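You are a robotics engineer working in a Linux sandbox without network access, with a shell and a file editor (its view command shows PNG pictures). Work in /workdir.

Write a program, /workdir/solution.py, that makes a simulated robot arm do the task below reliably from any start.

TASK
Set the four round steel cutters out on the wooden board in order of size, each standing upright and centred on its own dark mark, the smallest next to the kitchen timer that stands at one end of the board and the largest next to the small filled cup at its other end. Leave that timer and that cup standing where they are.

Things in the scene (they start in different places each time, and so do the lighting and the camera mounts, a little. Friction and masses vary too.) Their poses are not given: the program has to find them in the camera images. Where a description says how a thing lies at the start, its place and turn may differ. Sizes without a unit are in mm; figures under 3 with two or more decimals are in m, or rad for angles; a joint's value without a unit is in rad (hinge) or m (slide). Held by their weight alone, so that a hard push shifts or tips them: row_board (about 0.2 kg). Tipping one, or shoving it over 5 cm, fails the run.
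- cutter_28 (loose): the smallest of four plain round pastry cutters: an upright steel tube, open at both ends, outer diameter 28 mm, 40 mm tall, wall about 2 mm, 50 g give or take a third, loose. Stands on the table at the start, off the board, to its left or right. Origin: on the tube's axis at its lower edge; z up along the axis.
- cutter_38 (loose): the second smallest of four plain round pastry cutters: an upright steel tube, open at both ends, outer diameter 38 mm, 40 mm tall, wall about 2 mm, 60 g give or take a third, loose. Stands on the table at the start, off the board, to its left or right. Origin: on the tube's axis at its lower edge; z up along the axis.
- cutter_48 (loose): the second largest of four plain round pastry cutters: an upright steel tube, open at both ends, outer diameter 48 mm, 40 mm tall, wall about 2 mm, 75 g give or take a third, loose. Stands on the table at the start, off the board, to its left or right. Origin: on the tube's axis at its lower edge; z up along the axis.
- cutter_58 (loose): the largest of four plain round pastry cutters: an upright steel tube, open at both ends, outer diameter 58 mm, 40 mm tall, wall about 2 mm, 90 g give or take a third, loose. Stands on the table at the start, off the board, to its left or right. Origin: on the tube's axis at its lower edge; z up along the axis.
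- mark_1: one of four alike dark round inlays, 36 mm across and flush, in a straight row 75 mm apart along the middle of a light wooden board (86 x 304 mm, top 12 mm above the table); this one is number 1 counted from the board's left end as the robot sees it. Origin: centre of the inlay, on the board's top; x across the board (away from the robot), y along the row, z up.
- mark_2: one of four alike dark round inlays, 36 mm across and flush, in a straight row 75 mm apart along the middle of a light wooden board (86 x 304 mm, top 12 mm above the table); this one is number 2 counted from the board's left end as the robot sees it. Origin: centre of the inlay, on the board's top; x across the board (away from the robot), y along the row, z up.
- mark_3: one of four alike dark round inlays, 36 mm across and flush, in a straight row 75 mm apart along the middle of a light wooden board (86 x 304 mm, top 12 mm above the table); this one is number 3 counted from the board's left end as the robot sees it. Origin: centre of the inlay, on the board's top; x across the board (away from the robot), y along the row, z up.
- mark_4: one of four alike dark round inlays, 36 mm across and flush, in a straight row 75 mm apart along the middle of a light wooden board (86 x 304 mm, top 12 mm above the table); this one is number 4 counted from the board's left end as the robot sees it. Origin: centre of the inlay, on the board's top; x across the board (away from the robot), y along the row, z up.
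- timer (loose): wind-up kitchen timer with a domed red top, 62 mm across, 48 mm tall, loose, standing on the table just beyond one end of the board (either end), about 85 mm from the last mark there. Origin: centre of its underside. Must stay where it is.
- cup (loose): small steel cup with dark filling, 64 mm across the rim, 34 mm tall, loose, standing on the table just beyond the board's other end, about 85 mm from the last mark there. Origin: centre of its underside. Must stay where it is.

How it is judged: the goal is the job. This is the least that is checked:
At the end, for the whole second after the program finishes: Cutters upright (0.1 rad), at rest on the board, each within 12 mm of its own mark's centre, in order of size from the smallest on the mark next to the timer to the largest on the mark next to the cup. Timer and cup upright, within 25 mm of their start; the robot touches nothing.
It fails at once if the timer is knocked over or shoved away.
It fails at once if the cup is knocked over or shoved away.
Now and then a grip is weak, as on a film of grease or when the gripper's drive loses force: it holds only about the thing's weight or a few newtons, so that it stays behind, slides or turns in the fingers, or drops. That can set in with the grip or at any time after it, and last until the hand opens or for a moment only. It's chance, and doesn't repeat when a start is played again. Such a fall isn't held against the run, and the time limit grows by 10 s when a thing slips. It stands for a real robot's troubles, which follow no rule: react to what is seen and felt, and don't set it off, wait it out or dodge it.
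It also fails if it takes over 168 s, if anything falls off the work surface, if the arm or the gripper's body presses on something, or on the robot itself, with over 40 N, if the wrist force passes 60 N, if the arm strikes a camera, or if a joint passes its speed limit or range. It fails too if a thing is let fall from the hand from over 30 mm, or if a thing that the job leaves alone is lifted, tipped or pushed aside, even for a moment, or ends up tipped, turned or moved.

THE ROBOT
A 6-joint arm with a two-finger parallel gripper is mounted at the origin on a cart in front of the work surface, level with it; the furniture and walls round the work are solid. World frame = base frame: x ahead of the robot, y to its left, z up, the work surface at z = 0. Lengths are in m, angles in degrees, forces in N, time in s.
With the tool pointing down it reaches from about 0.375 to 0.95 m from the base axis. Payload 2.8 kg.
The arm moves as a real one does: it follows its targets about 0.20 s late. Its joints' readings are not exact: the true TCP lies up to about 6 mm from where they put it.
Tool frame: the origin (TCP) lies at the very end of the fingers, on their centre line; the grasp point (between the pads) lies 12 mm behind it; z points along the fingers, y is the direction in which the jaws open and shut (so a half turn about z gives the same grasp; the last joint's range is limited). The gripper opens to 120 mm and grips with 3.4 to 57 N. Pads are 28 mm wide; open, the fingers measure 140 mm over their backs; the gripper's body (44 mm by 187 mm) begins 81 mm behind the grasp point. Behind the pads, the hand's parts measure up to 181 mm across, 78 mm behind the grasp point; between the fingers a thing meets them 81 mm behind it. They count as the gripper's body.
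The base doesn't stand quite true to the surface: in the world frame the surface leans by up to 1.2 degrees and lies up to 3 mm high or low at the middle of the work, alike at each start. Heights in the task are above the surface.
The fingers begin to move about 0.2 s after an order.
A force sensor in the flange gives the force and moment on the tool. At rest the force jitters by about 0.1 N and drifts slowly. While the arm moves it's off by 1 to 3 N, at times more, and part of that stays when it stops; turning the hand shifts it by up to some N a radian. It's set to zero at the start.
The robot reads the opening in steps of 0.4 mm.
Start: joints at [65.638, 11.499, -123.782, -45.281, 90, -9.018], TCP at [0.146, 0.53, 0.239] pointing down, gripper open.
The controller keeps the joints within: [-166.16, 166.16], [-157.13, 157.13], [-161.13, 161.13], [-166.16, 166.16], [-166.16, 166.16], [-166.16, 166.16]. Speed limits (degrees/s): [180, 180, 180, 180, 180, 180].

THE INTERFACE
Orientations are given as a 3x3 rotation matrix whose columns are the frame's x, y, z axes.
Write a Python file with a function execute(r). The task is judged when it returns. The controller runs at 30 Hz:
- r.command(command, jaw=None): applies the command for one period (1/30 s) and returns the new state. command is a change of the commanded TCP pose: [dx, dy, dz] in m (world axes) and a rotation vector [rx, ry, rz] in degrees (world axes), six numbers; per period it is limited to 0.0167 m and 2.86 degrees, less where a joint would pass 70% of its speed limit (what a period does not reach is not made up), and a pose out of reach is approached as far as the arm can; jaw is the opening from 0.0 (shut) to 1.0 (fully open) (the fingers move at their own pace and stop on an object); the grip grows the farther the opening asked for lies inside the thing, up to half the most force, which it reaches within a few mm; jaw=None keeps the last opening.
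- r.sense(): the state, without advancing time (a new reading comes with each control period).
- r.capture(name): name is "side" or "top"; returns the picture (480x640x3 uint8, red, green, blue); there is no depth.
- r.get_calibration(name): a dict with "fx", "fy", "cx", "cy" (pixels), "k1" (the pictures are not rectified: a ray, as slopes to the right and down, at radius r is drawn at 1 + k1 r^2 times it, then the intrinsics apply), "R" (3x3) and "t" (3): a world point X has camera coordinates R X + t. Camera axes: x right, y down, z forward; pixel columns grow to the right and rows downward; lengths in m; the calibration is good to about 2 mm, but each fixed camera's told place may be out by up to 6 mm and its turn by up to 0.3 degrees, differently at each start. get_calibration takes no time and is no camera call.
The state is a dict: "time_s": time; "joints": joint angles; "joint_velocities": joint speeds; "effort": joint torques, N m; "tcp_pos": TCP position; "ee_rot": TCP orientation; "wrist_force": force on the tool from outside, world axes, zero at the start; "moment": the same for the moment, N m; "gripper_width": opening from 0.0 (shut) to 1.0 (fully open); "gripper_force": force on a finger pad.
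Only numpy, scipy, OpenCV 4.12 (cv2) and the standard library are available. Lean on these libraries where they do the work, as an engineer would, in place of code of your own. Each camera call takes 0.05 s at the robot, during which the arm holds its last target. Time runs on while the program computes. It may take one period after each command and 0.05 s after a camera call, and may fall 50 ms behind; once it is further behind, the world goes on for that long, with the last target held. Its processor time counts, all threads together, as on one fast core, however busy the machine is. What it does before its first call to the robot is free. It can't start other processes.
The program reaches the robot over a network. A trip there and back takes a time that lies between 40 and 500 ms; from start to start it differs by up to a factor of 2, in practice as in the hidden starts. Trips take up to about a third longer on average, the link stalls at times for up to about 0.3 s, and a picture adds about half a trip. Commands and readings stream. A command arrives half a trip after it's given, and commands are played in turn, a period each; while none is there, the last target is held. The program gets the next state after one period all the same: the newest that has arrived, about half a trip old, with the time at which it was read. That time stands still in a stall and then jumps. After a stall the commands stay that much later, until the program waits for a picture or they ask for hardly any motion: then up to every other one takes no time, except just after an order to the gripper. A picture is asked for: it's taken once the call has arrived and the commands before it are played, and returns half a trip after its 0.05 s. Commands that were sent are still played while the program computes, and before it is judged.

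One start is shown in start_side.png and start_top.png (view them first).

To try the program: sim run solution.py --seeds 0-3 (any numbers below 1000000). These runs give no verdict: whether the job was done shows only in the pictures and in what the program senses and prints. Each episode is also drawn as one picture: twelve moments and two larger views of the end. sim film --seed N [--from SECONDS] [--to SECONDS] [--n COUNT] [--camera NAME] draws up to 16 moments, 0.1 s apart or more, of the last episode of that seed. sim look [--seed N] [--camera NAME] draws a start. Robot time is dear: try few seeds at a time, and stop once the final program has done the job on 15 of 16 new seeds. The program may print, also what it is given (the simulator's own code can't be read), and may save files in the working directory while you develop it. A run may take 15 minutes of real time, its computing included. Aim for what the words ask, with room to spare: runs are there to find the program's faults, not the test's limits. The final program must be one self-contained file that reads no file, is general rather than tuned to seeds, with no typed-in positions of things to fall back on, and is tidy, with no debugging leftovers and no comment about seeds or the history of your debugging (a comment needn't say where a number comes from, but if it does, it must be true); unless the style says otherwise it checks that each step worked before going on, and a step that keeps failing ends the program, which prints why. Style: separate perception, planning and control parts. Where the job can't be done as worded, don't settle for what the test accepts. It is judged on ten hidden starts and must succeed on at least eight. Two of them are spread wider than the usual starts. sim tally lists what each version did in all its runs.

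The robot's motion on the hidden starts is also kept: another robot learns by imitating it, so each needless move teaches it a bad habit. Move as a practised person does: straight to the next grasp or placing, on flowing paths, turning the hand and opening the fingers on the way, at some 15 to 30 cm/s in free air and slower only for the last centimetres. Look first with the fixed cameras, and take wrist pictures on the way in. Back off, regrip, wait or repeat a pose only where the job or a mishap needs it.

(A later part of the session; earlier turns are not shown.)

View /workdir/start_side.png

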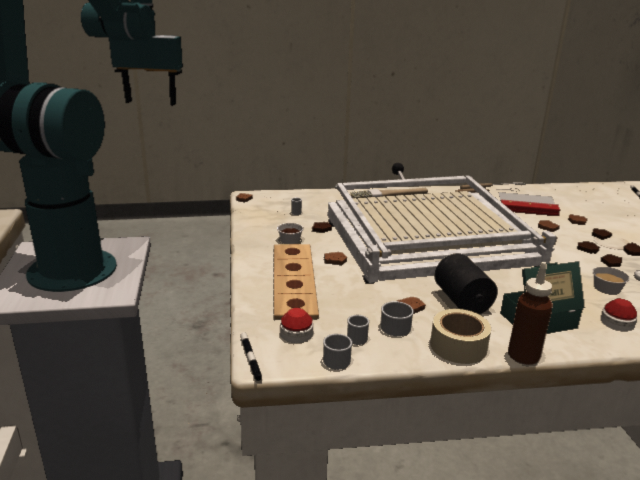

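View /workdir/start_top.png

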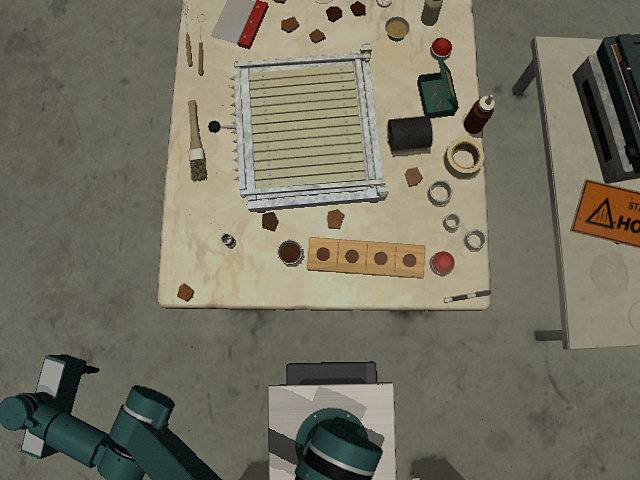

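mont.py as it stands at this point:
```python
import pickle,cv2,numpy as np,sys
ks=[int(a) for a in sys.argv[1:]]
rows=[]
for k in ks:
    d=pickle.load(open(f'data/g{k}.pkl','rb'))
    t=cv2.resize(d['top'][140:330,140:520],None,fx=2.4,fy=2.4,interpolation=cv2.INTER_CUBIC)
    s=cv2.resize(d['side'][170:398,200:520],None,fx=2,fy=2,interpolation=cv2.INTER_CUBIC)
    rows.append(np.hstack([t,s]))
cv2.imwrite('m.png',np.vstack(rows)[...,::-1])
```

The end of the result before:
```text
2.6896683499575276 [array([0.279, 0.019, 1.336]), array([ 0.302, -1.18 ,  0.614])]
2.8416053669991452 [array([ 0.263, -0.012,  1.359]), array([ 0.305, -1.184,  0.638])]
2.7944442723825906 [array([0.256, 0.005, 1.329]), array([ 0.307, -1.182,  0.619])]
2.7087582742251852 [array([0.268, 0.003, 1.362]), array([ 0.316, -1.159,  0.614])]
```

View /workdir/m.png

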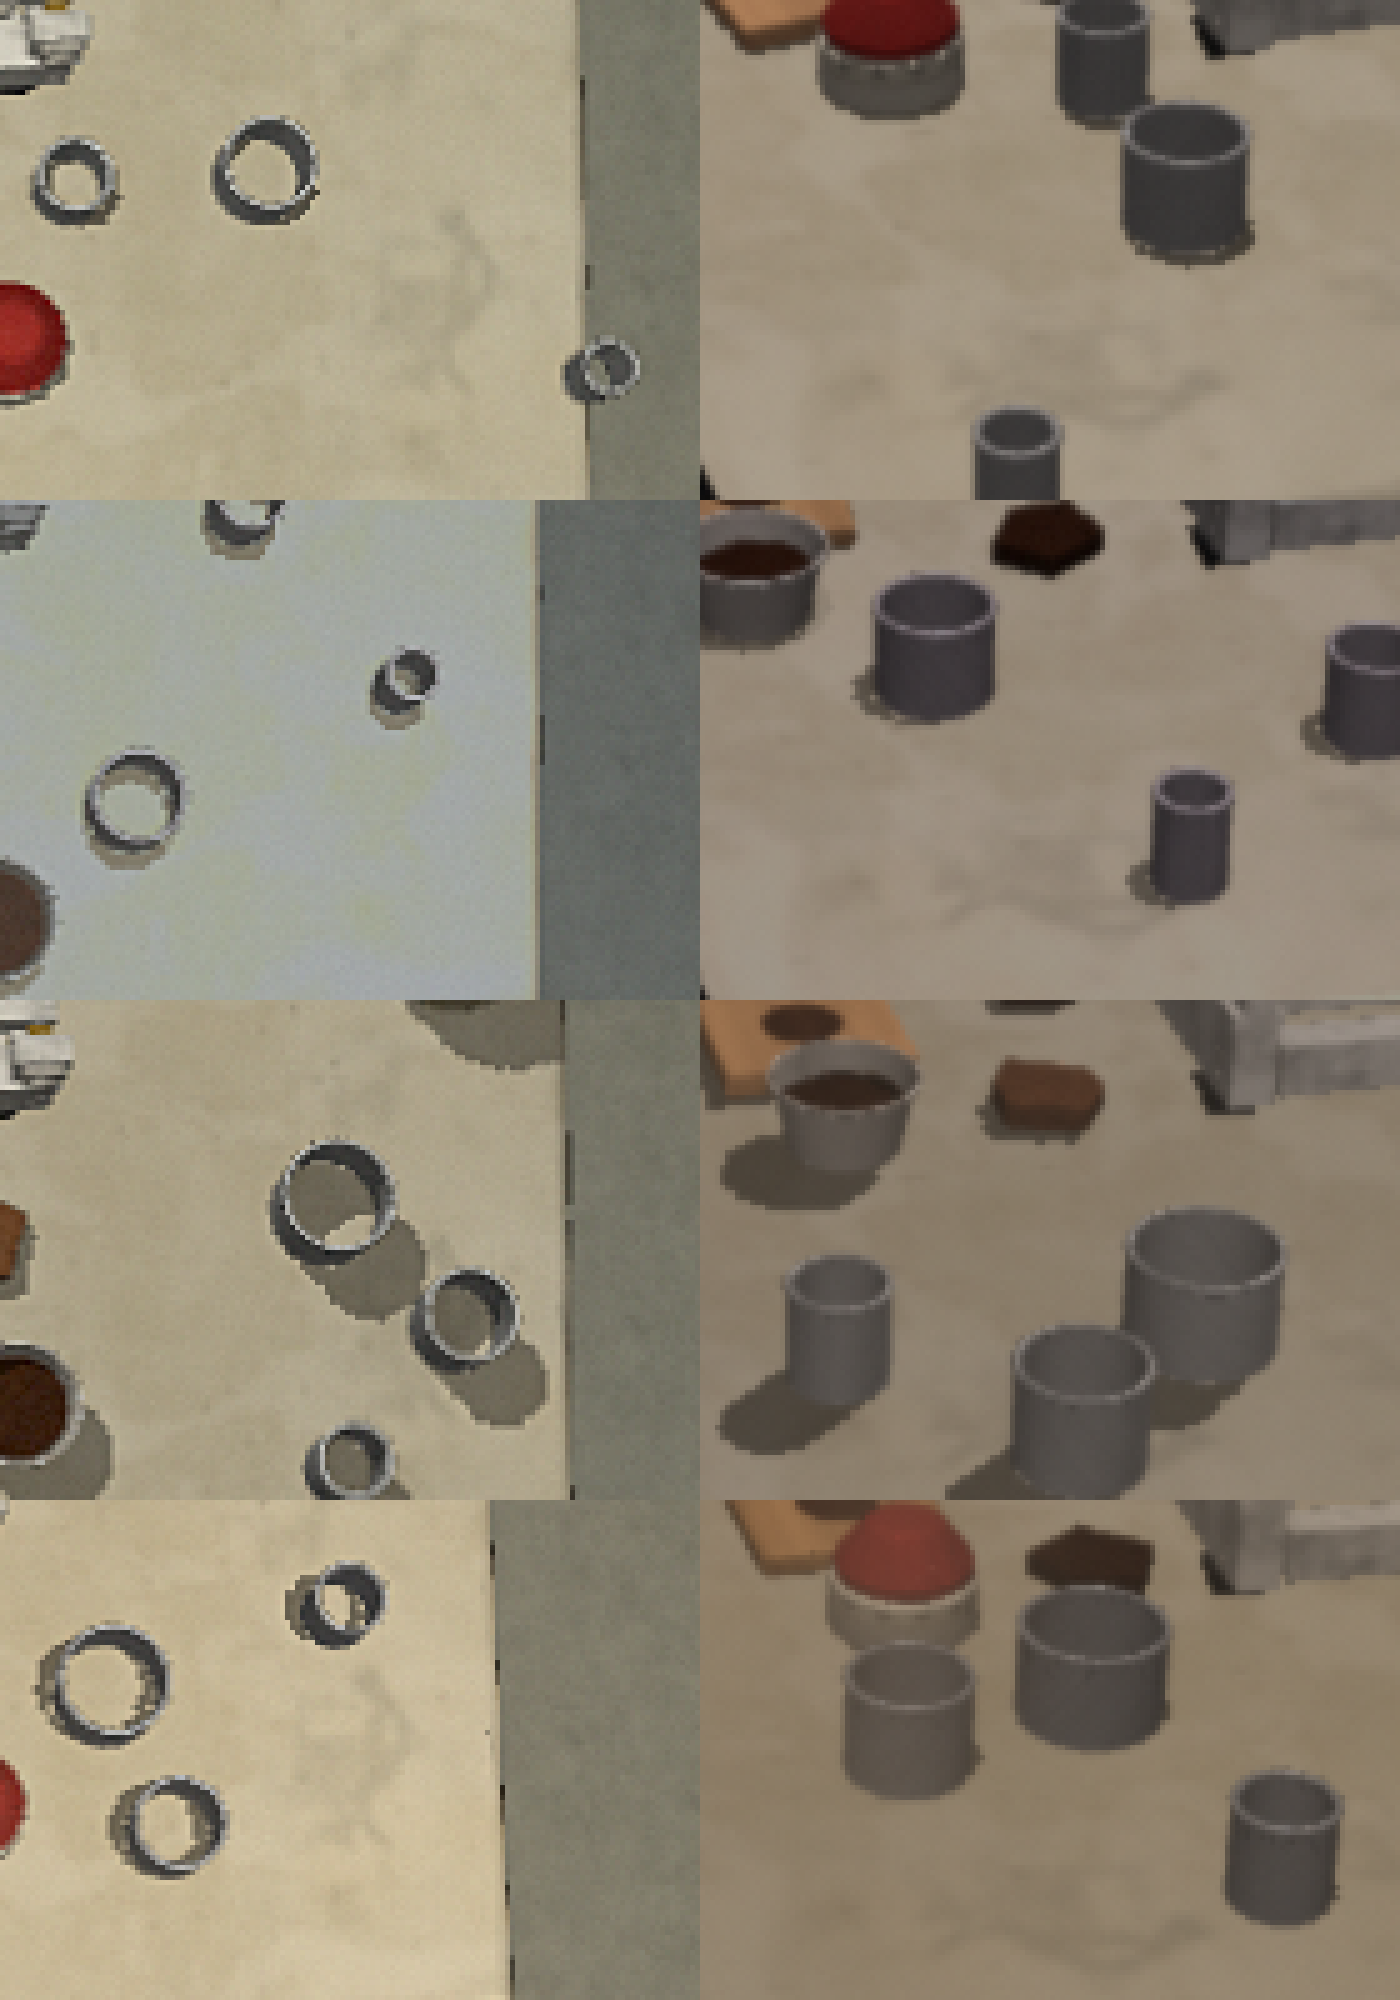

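```bash
cd /workdir; cat > perc.py <<'E'
import itertools
import cv2
import numpy as np
from scipy import ndimage, optimize
from scipy.spatial.transform import Rotation as Rot

DIAMETERS = (0.028, 0.038, 0.048, 0.058)
HEIGHT, WALL = 0.040, 0.002
BOARD_TOP, MARK_PITCH, MARK_RADIUS = 0.012, 0.075, 0.018
END_GAP = 0.085
UP = np.array([0., 0., 1.])
SURF = np.array([0.,0.,0.])
def surface(xy):
    xy=np.asarray(xy)
    return SURF[0]+SURF[1]*(xy[...,0]-0.55)+SURF[2]*xy[...,1]
def above(xy,h):
    xy=np.asarray(xy)[...,:2]
    return np.concatenate([xy,(surface(xy)+h)[...,None]],-1)

class Camera:
    def __init__(self, cal):
        self.cal=cal
        self.f = np.array([cal["fx"], cal["fy"]]); self.c = np.array([cal["cx"], cal["cy"]])
        self.k1 = cal["k1"]; self.R=np.array(cal["R"]); self.centre = -self.R.T @ np.array(cal["t"])
    def project(self, p):
        q = (np.asarray(p) - self.centre) @ self.R.T
        s = q[..., :2] / q[..., 2:]
        return s * (1 + self.k1 * (s * s).sum(-1, keepdims=True)) * self.f + self.c
    def ray(self, px):
        d = (np.asarray(px,float) - self.c) / self.f
        s = d
        for _ in range(8):
            s = d / (1 + self.k1 * (s * s).sum(-1, keepdims=True))
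        return np.append(s, 1.0) @ self.R
    def locate(self, px, h):
        d = self.ray(px); p=np.array([0.55,0,0])
        for _ in range(3):
            p = self.centre + d * (surface(p) + h - self.centre[2]) / d[2]
        return p

def detail(a):
    return cv2.GaussianBlur(a,(0,0),0.6) - cv2.GaussianBlur(a, (0, 0), 2.5)
def features(img):
    return detail(np.log(img.astype(np.float32) @ np.float32([0.6, 0.4, 0]) + 20))

ANG=np.linspace(0,2*np.pi,32,endpoint=False)
def draw_tube(cam, centre, axis, dia, pad=3):
    SS=4
    if axis @ (cam.centre - centre) < 0: axis = -axis
    u = np.cross(axis, [0.3,0.5,0.1]); u/=np.linalg.norm(u)
    ring = np.outer(np.cos(ANG), u) + np.outer(np.sin(ANG), np.cross(axis, u))
    near_o, near_i, far_o, far_i = px = cam.project(np.array([centre + e * HEIGHT / 2 * axis + rad * ring for e in (1, -1) for rad in (dia / 2, dia / 2 - WALL)]))
    lo = np.floor(px.min((0, 1))).astype(int) - pad - 4
    w, h = np.ceil(px.max((0, 1))).astype(int) + pad + 5 - lo
    def fill(p):
        m = np.zeros((h * SS, w * SS), np.uint8)
        q = np.round((((p - lo) + 0.5) * SS - 0.5) * 16).astype(np.int32)
        return cv2.fillConvexPoly(m, cv2.convexHull(q), 1, shift=4)
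    body = fill(np.vstack([near_o, far_o])); mouth = fill(near_i)
    t = -(body - (mouth & fill(far_i))).astype(np.float32) + RIM * (fill(near_o) - mouth).astype(np.float32)
    t = detail(cv2.resize(t, (w, h), interpolation=cv2.INTER_AREA))
    return t[4:-4,4:-4], lo+4
RIM=0.9
def match(feat, tmpl, corner, reach):
    h, w = tmpl.shape
    patch = cv2.getRectSubPix(feat, (w + 2 * reach, h + 2 * reach), (corner[0] + (w - 1) / 2, corner[1] + (h - 1) / 2))
    return cv2.matchTemplate(patch, tmpl, cv2.TM_CCOEFF_NORMED)
def peak(s):
    i, j = np.unravel_index(np.argmax(s[1:-1,1:-1]), (s.shape[0]-2,s.shape[1]-2)); i+=1;j+=1
    def sub(a, b, c): return np.clip(0.5 * (a - c) / min(a - 2 * b + c, -1e-6),-1,1)
    return np.array([j + sub(*s[i, j - 1:j + 2]), i + sub(*s[i - 1:i + 2, j])]) - s.shape[0] // 2, float(s[i, j])
def fit_tube(cam, feat, xy, h, dia, reach, axis=UP):
    p = above(xy,h)
    for rr in (reach,2):
        shift, score = peak(match(feat, *draw_tube(cam, p, axis, dia), rr))
        p = cam.locate(cam.project(p) + shift, h)
    return p, score

X0,X1,Y0,Y1,CELL=0.30,0.90,-0.52,0.52,0.002
GRID=np.stack(np.meshgrid(np.arange(X0,X1,CELL),np.arange(Y0,Y1,CELL),indexing='ij'),-1)
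def plan_view(cam,img,h):
    return cv2.remap(img,cam.project(above(GRID,h)).astype(np.float32),None,cv2.INTER_LINEAR)

def tube_scores(cam, feat, dia, tile=52):
    out=np.zeros(GRID.shape[:2],np.float32)
    px=cam.project(above(GRID,HEIGHT/2))
    for i in range(0,out.shape[0],tile):
        for j in range(0,out.shape[1],tile):
            sl=np.s_[i:i+tile,j:j+tile]
            c=above(GRID[sl].mean((0,1)),HEIGHT/2)
            off=px[sl]-cam.project(c)
            reach=int(np.abs(off).max())+2
            out[sl]=cv2.remap(match(feat,*draw_tube(cam,c,UP,dia),reach),(off+reach).astype(np.float32),None,cv2.INTER_LINEAR)
    return out

def disc(r, n):
    y,x=np.mgrid[-n:n+1,-n:n+1]
    return np.clip(r/CELL+0.5-np.hypot(x,y),0,1).astype(np.float32)
def mark_scores(cam,img):
    g=plan_view(cam,np.log(img[...,:2].astype(np.float32).mean(2)+20),BOARD_TOP)
    n=13
    return cv2.matchTemplate(cv2.copyMakeBorder(g,n,n,n,n,cv2.BORDER_REPLICATE),-disc(MARK_RADIUS,n),cv2.TM_CCOEFF_NORMED)
def cell(xy): return tuple(np.round((np.asarray(xy)[:2]-GRID[0,0])/CELL).astype(int))
def refine(s,xy,n):
    i,j=cell(xy)
    sh,sc=peak(cv2.getRectSubPix(s,(2*n+1,2*n+1),(float(j),float(i))))
    return GRID[i,j]+sh[::-1]*CELL,sc
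def find_marks(cam,img):
    s=mark_scores(cam,img)
    pk=GRID[(s==ndimage.maximum_filter(s,11))&(s>0.6)]
    best=(0,None)
    for a,b in itertools.combinations(pk,2):
        if abs(np.linalg.norm(a-b)-3*MARK_PITCH)<0.008:
            fits=[refine(s,p,2) for p in np.linspace(a,b,4)]
            sc=min(f[1] for f in fits)
            if sc>best[0]: best=(sc,np.array([f[0] for f in fits]))
    return best
E
cat > t1.py <<'E'
from perc import *
import perc,pickle,time,sys
np.set_printoptions(precision=1,suppress=True,linewidth=200)
def tri(cams,ps):
    A=np.zeros((3,3));b=np.zeros(3)
    for c,p in zip(cams,ps):
        d=p-c.centre;d/=np.linalg.norm(d);M=np.eye(3)-np.outer(d,d);A+=M;b+=M@c.centre
    return np.linalg.solve(A,b)
P=[]
for k in range(14):
    d=pickle.load(open(f'data/g{k}.pkl','rb'))
    T,S=Camera(d['top_cal']),Camera(d['side_cal'])
    t0=time.process_time()
    sc,m=find_marks(T,d['top']);ss=mark_scores(S,d['side'])
    ms=[refine(ss,p,14) for p in m]
    print(k,'marks %.2f'%sc,m.mean(0)*1e3,np.linalg.norm(np.diff(m,axis=0),axis=1)*1e3,[((a-p)*1e3,round(b,2)) for (a,b),p in zip(ms,m)])
    for (a,b),p in zip(ms,m):
        if b>.85:P.append([k,0,*(tri((T,S),(above(p,.012),above(a,.012)))-[0,0,.012])])
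    ft,fs=features(d['top']),features(d['side'])
    for D in DIAMETERS:
        s=tube_scores(T,ft,D)+ndimage.maximum_filter(tube_scores(S,fs,D),(11,25))
        mk=(s==ndimage.maximum_filter(s,15))&(s>.6);o=np.argsort(-s[mk])[:3]
        out=[]
        for p in GRID[mk][o]:
            a,sa=fit_tube(T,ft,p,.02,D,3);b,sb=fit_tube(S,fs,a,.02,D,7)
            out.append(f'{a[:2]*1e3} {sa:.2f} {sb:.2f} {(b-a)[:2]*1e3}')
            if len(out)==1:P.append([k,1,*(tri((T,S),(a,b))-[0,0,.02])])
        print('   ',D,' | '.join(out))
    print(time.process_time()-t0)
P=np.array(P)
for sel in (P[:,1]==0,P[:,1]==1,P[:,1]<2):
    Q=P[sel];A=np.c_[np.ones(len(Q)),Q[:,2]-.55,Q[:,3]];c=np.linalg.lstsq(A,Q[:,4],rcond=None)[0];print(c*1e3,(Q[:,4]-A@c).std())
A=np.c_[np.eye(14)[P[:,0].astype(int)],P[:,1],P[:,2]-.55,P[:,3]];c=np.linalg.lstsq(A,P[:,4],rcond=None)[0];print(c*1e3,(P[:,4]-A@c).std())
E
python3 t1.py | sed 's/array//g'
```

```text
0 marks 0.96 [442.5  71.9] [75.1 75.3 75.1] [(([-5.9,  1.2]), 0.95), (([-5.8,  1.9]), 0.95), (([-5.4,  3.1]), 0.95), (([-5.6,  4.2]), 0.91)]
    0.028 [ 474.4 -425.8] 0.79 0.87 [-2.9  7.4] | [ 466.1 -404.1] 0.32 0.87 [  5.3 -14.4] | [450.6  35.5] 0.69 0.34 [-3.4 23. ]
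    0.038 [ 572.4 -155.4] 0.82 0.49 [-5.5 -1.3] | [393.3 370.9] 0.63 0.25 [-0.6 15.6] | [579.2 -50.2] 0.58 0.25 [-7.8  3.5]
    0.048 [ 579.3 -255. ] 0.87 0.73 [-4.7  2.3] | [ 494.4 -121.7] 0.51 0.43 [-6.2 -6. ] | [392.2 267.1] 0.50 0.40 [-7.3 17.4]
    0.058 [539.  272.4] 0.71 0.87 [-7.1 -5.2] | [ 847.5 -415.8] 0.45 0.50 [-5.5 12.9] | [ 488.7 -120.2] 0.59 0.52 [-3.4 -2.8]
0.8759212030000001
1 marks 0.97 [427.   54.6] [74.9 75.  74.8] [(([  7.4, -13.8]), 0.95), (([  7.2, -12.5]), 0.95), (([  7.2, -11.1]), 0.96), (([ 7.3, -9.6]), 0.9)]
    0.028 [578.7 326. ] 0.86 0.81 [  7.3 -20.2] | [433.5  17.9] 0.66 0.36 [8.9 7.2] | [445.4 -55.9] 0.66 0.37 [8.7 7.9]
    0.038 [ 454.  -378.2] 0.81 0.86 [ 7.1 -5.4] | [ 478.8 -400.5] 0.27 0.09 [  6.8 -11.6] | [550.2  -0.2] 0.55 0.46 [  9.4 -15.4]
    0.048 [ 575.5 -336.5] 0.80 0.85 [ 7.3 -6.9] | [ 562.5 -125.1] 0.59 0.46 [ 10.  -10.5] | [ 592.7 -357.5] 0.09 0.83 [-10.   14.1]
    0.058 [ 517.8 -250.1] 0.82 0.82 [ 7.3 -7.6] | [ 839.7 -405.4] 0.42 0.54 [ 6.7 -1.9] | [ 463.  -137.6] 0.64 0.34 [  9.1 -14.2]
0.7633049970000001
2 marks 0.96 [507.5  38. ] [75.2 75.3 75.5] [(([-3.7, 11.9]), 0.94), (([-3.1, 12.3]), 0.95), (([-2.7, 12.6]), 0.96), (([-2.8, 13.7]), 0.91)]
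    0.028 [ 528.9 -398. ] 0.70 0.78 [-0.9 13.6] | [516.3   1.8] 0.72 0.34 [ 2.4 31.2] | [535.7 -70.9] 0.71 0.37 [ 2.6 30.4]
    0.038 [551.9 330.6] 0.84 0.71 [-5.9 -6.8] | [393.2 371. ] 0.68 0.45 [-2.5 11.8] | [ 438.7 -117.5] 0.46 0.48 [-0.2  9.4]
    0.048 [ 478.1 -251.5] 0.66 0.69 [-1.7 13.6] | [459.  233.9] 0.54 0.42 [-6.2  3.7] | [ 697.8 -192.8] 0.44 0.46 [ 2.3 12.5]
    0.058 [ 606.3 -272.8] 0.74 0.69 [-1.  13.8] | [ 552.9 -154.7] 0.57 0.59 [-2.2 -1.8] | [ 851.  -413.9] 0.45 0.49 [ 0.1 22. ]
0.7900187440000002
3 marks 0.96 [453.9 -18.6] [75.4 75.  75.4] [(([ 2.5, -5.1]), 0.95), (([ 2.3, -3. ]), 0.95), (([ 1.9, -0.5]), 0.96), (([1.4, 2.3]), 0.91)]
    0.028 [ 537.5 -408. ] 0.93 0.89 [1.5 8.3] | [ 523.  -388.3] 0.32 0.12 [-2.  -6.2] | [571.  294.2] 0.36 0.56 [ 0.7 -8.9]
    0.038 [ 632.  -296.6] 0.96 0.89 [1.1 5.7] | [ 618.9 -265.8] 0.24 0.10 [-11.7 -14.9] | [388.3 366. ] 0.57 0.42 [  5.2 -11.2]
    0.048 [ 502.7 -316.9] 0.96 0.82 [1.6 5.9] | [580.6 304.1] 0.30 0.65 [  5. -19.] | [414.1 176.7] 0.45 0.40 [  1.4 -11.6]
    0.058 [585.1 301.7] 0.96 0.70 [  0.9 -14. ] | [ 847.4 -419. ] 0.48 0.53 [-0.3 14.2] | [ 497.3 -211.2] 0.65 0.28 [ 2.6 -4.1]
0.7868749819999996
4 marks 0.97 [463.4  49.8] [74.7 74.9 74.8] [(([-2.6, 11.9]), 0.96), (([-1.9, 12.3]), 0.96), (([-1.7, 12.3]), 0.96), (([-1. , 12.3]), 0.95)]
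    0.028 [ 665.8 -252.1] 0.91 0.93 [ 2.8 11.5] | [ 648.2 -234.3] 0.27 0.28 [-6.7 27.2] | [461.7  87.2] 0.67 0.35 [-1.  29.8]
    0.038 [ 449.2 -262. ] 0.89 0.84 [-0.3 10.5] | [ 440.3 -229.6] 0.27 0.84 [  8.5 -22. ] | [388.3 369.7] 0.56 0.43 [-2.2 15.5]
    0.048 [ 563.9 -298.7] 0.91 0.92 [ 1.4 11. ] | [541.3 323.8] 0.33 0.58 [-4.4 13.8] | [450.3 249.4] 0.46 0.41 [-10.   10.9]
    0.058 [538.4 327.4] 0.93 0.81 [-1.7 12.9] | [445.9 244.7] 0.72 0.60 [-1.3 17.8] | [ 842.2 -414.1] 0.42 0.56 [ 4.5 18.6]
0.7285773459999998
5 marks 0.98 [424.8 -40.2] [74.8 75.  74.4] [(([ 2.4, -0.5]), 0.96), (([ 3. , -0.3]), 0.96), (([ 3.7, -0. ]), 0.97), (([ 4.3, -0. ]), 0.91)]
    0.028 [543.9 297.8] 0.94 0.90 [ 1.5 -3.2] | [560.2 316. ] 0.36 0.90 [-14.8 -21.4] | [527.9 279. ] 0.31 0.90 [17.3 15.4]
    0.038 [ 531.  -304.7] 0.94 0.88 [ 5.8 -0.6] | [ 547.9 -334.2] 0.28 0.12 [ 4.4 -7. ] | [384.2 370.6] 0.59 0.43 [1.8 1.4]
    0.048 [ 450.6 -372.9] 0.93 0.93 [ 6.1 -0.4] | [420.5 158.5] 0.50 0.42 [ 1.1 -5.2] | [ 459.9 -397.4] 0.05 0.84 [-3.2 24.4]
    0.058 [ 599.4 -239.6] 0.93 0.87 [ 6.1 -0.6] | [ 435.6 -235.8] 0.68 0.48 [ 5.7 -5.2] | [ 835.1 -412.5] 0.45 0.53 [8. 8.]
0.7281673999999994
6 marks 0.98 [439.   60.1] [75.6 75.2 74.9] [(([ 4. , 13.4]), 0.95), (([ 4.4, 11.9]), 0.95), (([ 4.8, 10.8]), 0.95), (([5. , 9.8]), 0.94)]
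    0.028 [ 558.7 -354. ] 0.91 0.89 [ 3.5 15.1] | [ 542.4 -334.8] 0.28 0.14 [0.1 1. ] | [440.2  97.7] 0.68 0.45 [ 4.7 29.7]
    0.038 [ 653.1 -270.6] 0.92 0.88 [ 4.4 14. ] | [387.2 369.1] 0.60 0.44 [8.2 9.8] | [ 636.5 -239.9] 0.23 0.14 [-5.9 -7.1]
    0.048 [ 490.9 -210.7] 0.89 0.81 [ 3.9 13.6] | [572.1 401.6] 0.38 0.54 [5.5 3.4] | [454.6 261.7] 0.40 0.42 [-0.6  7.8]
    0.058 [575.2 401.9] 0.86 0.77 [5.8 5. ] | [450.1 256.2] 0.68 0.57 [ 7.6 13.6] | [ 849.1 -415.6] 0.43 0.54 [ 3.9 22.1]
0.7985093790000004
7 marks 0.97 [509.7  52.7] [75.  75.3 75.3] [(([ 1.6, -8.5]), 0.96), (([ 1.9, -6.8]), 0.95), (([ 1.9, -4.8]), 0.96), (([ 1.9, -3. ]), 0.95)]
    0.028 [ 486.6 -334.7] 0.94 0.88 [2.5 1. ] | [ 500.6 -354.3] 0.34 0.74 [-11.9  20.1] | [ 474.5 -313.8] 0.31 0.11 [ -4.8 -15.9]
    0.038 [ 558.5 -284.1] 0.95 0.79 [2.5 1. ] | [388.1 368.9] 0.62 0.44 [  3.9 -11.2] | [429.6 -72. ] 0.56 0.36 [-0.1 -7.3]
    0.048 [ 564.4 -373.8] 0.94 0.78 [2.9 1. ] | [ 549.1 -142.6] 0.57 0.29 [  0.  -10.9] | [536.9 397.8] 0.32 0.49 [  7.6 -23.3]
    0.058 [541.3 395.4] 0.91 0.75 [  1.  -17.7] | [460.8 243.2] 0.72 0.59 [ 3.  -7.3] | [ 844.5 -417.1] 0.46 0.56 [2.  8.1]
0.7668670280000001
8 marks 0.96 [466.8  -0.4] [75.2 75.1 75.2] [(([-13.8,   4.4]), 0.94), (([-13.4,   5. ]), 0.95), (([-12.8,   5.8]), 0.96), (([-12.3,   5.9]), 0.95)]
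    0.028 [ 605.5 -272.5] 0.88 0.85 [-11.2   5.6] | [ 472.6 -112.4] 0.71 0.36 [-10.4  23.3] | [464.7  37.2] 0.70 0.37 [-12.4  22.5]
    0.038 [607.4 327.8] 0.86 0.67 [-14.9   2.7] | [577.7  15.2] 0.62 0.47 [-10.9   0.9] | [395.  372.9] 0.60 0.43 [-13.9   6.5]
    0.048 [ 622.5 -361.6] 0.87 0.82 [-10.3   6.6] | [ 567.5 -138. ] 0.40 0.52 [-9.   3.8] | [ 598.8 -324.8] 0.23 0.10 [-6.4 20.1]
    0.058 [ 485.  -311.2] 0.88 0.79 [-10.3   5.8] | [457.3 196.2] 0.68 0.53 [-11.6   8.2] | [ 850.9 -412.5] 0.43 0.05 [  3.  -17.6]
0.7763717740000002
9 marks 0.97 [476.9 125. ] [74.8 75.1 74.9] [(([-5.8,  7.9]), 0.74), (([-6.1,  5.3]), 0.94), (([-5.9,  3.4]), 0.95), (([-6.3,  1.6]), 0.95)]
    0.028 [659.  285.3] 0.94 0.25 [-8.8 -7. ] | [472.7  88. ] 0.62 0.48 [-4.2 24.3] | [480.2 162.1] 0.64 0.36 [-4.1 16.9]
    0.038 [ 563.7 -135.7] 0.94 0.54 [-2.2 19.9] | [388.5 370.9] 0.56 0.44 [-3.4  4.6] | [ 532.7 -238. ] 0.40 0.45 [-7.  -2.9]
    0.048 [ 588.5 -365.7] 0.95 0.94 [-4.9  9.9] | [ 577.9 -323.4] 0.22 0.06 [ 0.  14.7] | [498.1 325.9] 0.40 0.43 [-7.9  3.2]
    0.058 [ 541.2 -246.5] 0.95 0.80 [-5.5  8. ] | [ 849.3 -412.5] 0.42 0.54 [-5.6 16.1] | [452.8 -71.1] 0.64 0.36 [-4.3  5.7]
0.7655891050000001
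10 marks 0.96 [457.7  60.7] [74.7 75.2 75.2] [(([-2. , 15.2]), 0.96), (([-1.5, 14.8]), 0.94), (([-1.1, 15.2]), 0.96), (([-0.4, 15.6]), 0.88)]
    0.028 [525.  410.3] 0.95 0.86 [-1.6 13.3] | [536.9 432. ] 0.38 0.86 [-13.6  -8.6] | [472.8 -50.7] 0.69 0.27 [ -6.8 -28.3]
    0.038 [ 591.  -338.2] 0.88 0.95 [ 1.6 13.6] | [389.4 373.8] 0.58 0.45 [-1.2 17.7] | [ 575.9 -308.8] 0.27 0.11 [-6.8 10.1]
    0.048 [ 474.6 -241.3] 0.83 0.81 [ 0.1 13.3] | [435.8 258.1] 0.68 0.40 [ -3.5 -34.7] | [ 456.5 -201.4] 0.25 0.17 [-14.8  13.6]
    0.058 [ 550.2 -211.4] 0.85 0.64 [ 0.3 12.3] | [ 843.7 -411. ] 0.44 0.58 [ 2.8 19.5] | [ 487.9 -133.1] 0.66 0.36 [ -3.4 -17.6]
0.8312760640000008
11 marks 0.97 [439.9  62. ] [74.8 75.1 75. ] [(([ 7.4, 13.9]), 0.95), (([ 7.8, 14.4]), 0.96), (([ 8.3, 14.8]), 0.96), (([ 8.5, 15.1]), 0.95)]
    0.028 [622.9 328.7] 0.88 0.55 [12.1 29.9] | [435.7  99.3] 0.71 0.37 [ 9.8 33.3] | [452.1 -49.6] 0.74 0.26 [  1.8 -30.7]
    0.038 [ 430.3 -302.3] 0.76 0.75 [10.2 14.1] | [378.  368.2] 0.57 0.36 [ 7.  14.6] | [565.9  -4.8] 0.55 0.37 [6.6 6.8]
    0.048 [ 505.7 -364.5] 0.74 0.60 [10.9 14. ] | [ 459.4 -135.2] 0.64 0.42 [  2.6 -16.8] | [416.6 261.8] 0.44 0.29 [ 5.2 13.7]
    0.058 [ 566.2 -298.2] 0.82 0.66 [11.5 14.7] | [ 837.  -413.8] 0.44 0.54 [15. 22.] | [412.9 256.2] 0.44 0.36 [ 8.7 21. ]
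0.8588490390000008
12 marks 0.97 [443.2  17.2] [75.1 75.1 75. ] [(([-8.2, -1.5]), 0.96), (([-7.5,  0.2]), 0.96), (([-7. ,  1.4]), 0.96), (([-6.3,  2.6]), 0.91)]
    0.028 [551.1 263.4] 0.94 0.92 [-8.9 -4.2] | [421.6 127.9] 0.65 0.32 [-5.8 19.5] | [464.3 -93. ] 0.68 0.34 [-5.5 19.3]
    0.038 [ 415.4 -245.5] 0.90 0.90 [-4.9  3.3] | [ 402.6 -213.8] 0.28 0.86 [  7.9 -28.3] | [389.8 374.9] 0.58 0.44 [-8.5 -2.8]
    0.048 [ 583.9 -361.9] 0.93 0.89 [-3.   5.6] | [402.4 210.8] 0.56 0.51 [-10.6  -4.3] | [545.6  17.5] 0.52 0.48 [-4.6  0.8]
    0.058 [ 473.1 -322.8] 0.91 0.88 [-3.8  4.6] | [ 484.2 -175.1] 0.69 0.41 [-3.9  1.1] | [ 844.  -410.8] 0.43 0.57 [-3.6 14.7]
0.7625841970000007
13 marks 0.96 [468.1 -63.1] [75.5 75.2 75.4] [(([-6.1,  6.4]), 0.96), (([-5.4,  7.3]), 0.96), (([-5.9,  7.9]), 0.96), (([-5.4,  8.8]), 0.95)]
    0.028 [ 558.6 -288.8] 0.91 0.92 [-4.8  7.6] | [ 545.6 -268.2] 0.33 0.92 [  8.3 -13. ] | [ 471.9 -100.1] 0.65 0.38 [-3.1 24.8]
    0.038 [551.5 304.7] 0.94 0.78 [-6.6 -1. ] | [392.9 373.4] 0.59 0.44 [-5.7  6.2] | [526.3 284. ] 0.25 0.78 [18.5 19.6]
    0.048 [ 472.8 -404. ] 0.84 0.86 [-5.2  7.8] | [ 448.5 -367.9] 0.23 0.08 [-14.2 -20.2] | [457.5 136.9] 0.44 0.40 [-8.4  3.8]
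    0.058 [ 603.3 -370.8] 0.90 0.91 [-4.4  7.7] | [452.3 134.2] 0.66 0.57 [-4.1  8.3] | [ 849.8 -412.5] 0.43 0.57 [-4.6 13.3]
0.7507523130000013
[ 4.6 22.7 -2. ] 0.004044217889590735
[ 2.1  5.7 -6.9] 0.004374714071654687
[ 2.5  1.1 -5.8] 0.004254242004984336
[ 1.6 -5.8  6.3  0.1  6.5 -0.5  6.7 -2.2  3.6  4.1  7.9  8.2  1.4  3.6 -1.   2.2 -7.5] 0.001502940952447982
```

```bash
cd /workdir; sed -i 's/^SURF = .*/SURF = np.array([0.0025,0.002,-0.007])/' perc.py; cat > exp_tail.py <<'E'

import pickle,os
def execute(r):
    log=[];pics=[]
    cal={n:r.get_calibration(n) for n in('top','side')}
    T,S=Camera(cal['top']),Camera(cal['side'])
    def snap(tag):
        a=r.capture('side');b=r.capture('top');pics.append((tag,a,b,r.sense(),cp.copy(),len(log)));return a,b
    s=r.sense();cp=s['tcp_pos'].copy();cR=Rot.from_matrix(s['ee_rot']);jaw=[1.0]
    side,top=snap('start')
    _,m=find_marks(T,top);m=m[np.argsort(-m[:,1])];ss=mark_scores(S,side)
    off=np.median([refine(ss,p,14)[0]-p for p in m],0)*[.5,.15]
    ft,fs=features(top),features(side);cs=[]
    for D in DIAMETERS:
        sc=tube_scores(T,ft,D)+ndimage.maximum_filter(tube_scores(S,fs,D),(11,25))
        p=GRID[np.unravel_index(sc.argmax(),sc.shape)];cs.append(fit_tube(T,ft,p,.02,D,3)[0][:2]+off)
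    u=(m[0]-m[3])/.225;yaw=np.arctan2(u[1],u[0])
    v=plan_view(T,top,.04).astype(float);red=lambda p:v[cell(p)][0]/v[cell(p)][1:].sum()*1.0+v[cell(p)][0]/100
    if red(m[0]+u*.085)<red(m[3]-u*.085):m=m[::-1]
    m=m+off
    Rg=Rot.from_euler('z',yaw)*Rot.from_euler('x',np.pi)
    def step(p,R,j):
        nonlocal cp,cR
        st=r.command(np.r_[p-cp,(R*cR.inv()).as_rotvec(degrees=True)],j);cp=p.copy();cR=R;log.append((st,p.copy(),R.as_matrix(),j));return st
    def go(pts,vs,j=None):
        P=np.array([cp]+pts);t=np.r_[0,np.cumsum(np.linalg.norm(np.diff(P,axis=0),axis=1)/vs+1e-3)]
        tt=np.arange(-7,t[-1]*30+8)/30
        Q=np.c_[np.stack([np.interp(tt,t,P[:,i]) for i in range(3)],1),np.interp(tt,[0,t[-1]],[0,1])]
        w=np.hanning(15);Q=ndimage.convolve1d(Q,w/w.sum(),axis=0,mode='nearest')
        R0=cR;rv=(Rg*R0.inv()).as_rotvec()
        if j is not None:jaw[0]=j
        for q in Q:step(q[:3],Rot.from_rotvec(rv*q[3])*R0,jaw[0])
    def hold(n,j=None):
        if j is not None:jaw[0]=j
        for _ in range(n):st=step(cp,cR,jaw[0])
        return st
    for i in np.argsort([-c[1] for c in cs]):
        D=DIAMETERS[i];c=cs[i]
        go([np.r_[cp[:2],max(cp[2],.09)],above(c,.09),above(c,.065)],[.15,.25,.1],(D+.04)/.12);hold(15);snap(f'hover{i}')
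        go([above(c,.02)],[.1]);hold(15);snap(f'open{i}');hold(45,(D-.01)/.12);snap(f'closed{i}')
        go([above(c,.09),above(m[i],.09),above(m[i],.047)],[.15,.25,.1]);st=hold(15);snap(f'over{i}')
        f0=st['wrist_force'][2]
        for _ in range(90):
            st=step(cp-[0,0,.0004],cR,jaw[0])
            if st['wrist_force'][2]-f0>4:break
        hold(15);snap(f'down{i}');hold(35,(D+.03)/.12);snap(f'released{i}')
    go([np.r_[cp[:2],.12],np.array([.4,-.35,.2])],[.15,.25]);hold(10);snap('end')
    k=0
    while os.path.exists(f'/workdir/data/e{k}.pkl'):k+=1
    pickle.dump(dict(log=log,pics=pics,cal=cal,cs=cs,m=m,off=off),open(f'/workdir/data/e{k}.pkl','wb'));print(k,cs,m)
E
cat perc.py exp_tail.py > exp.py; time sim run exp.py --seeds 8
```

```text
seed 8: ran (76.33 s, 0.59 s of it while the program computed)
  peaks (forces smoothed over 0.04 s; joint_speed as a share of its limit): {'wrist_N': 31.74, 'joint_speed': 0.21}
  printed:
    0 [array([ 0.48651173, -0.3349665 ]), array([ 0.55820187, -0.28449546]), array([ 0.5639392 , -0.37382126]), array([0.54208988, 0.39399252])] [[ 0.48533652  0.16097456]
     [ 0.50155296  0.08779257]
     [ 0.5182158   0.01449552]
     [ 0.53492784 -0.05869578]]
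seed 8 drawn, picture: /workdir/pics/film_15_8.png
1 run

real	4m39.656s
user	0m0.049s
sys	0m0.003s
```

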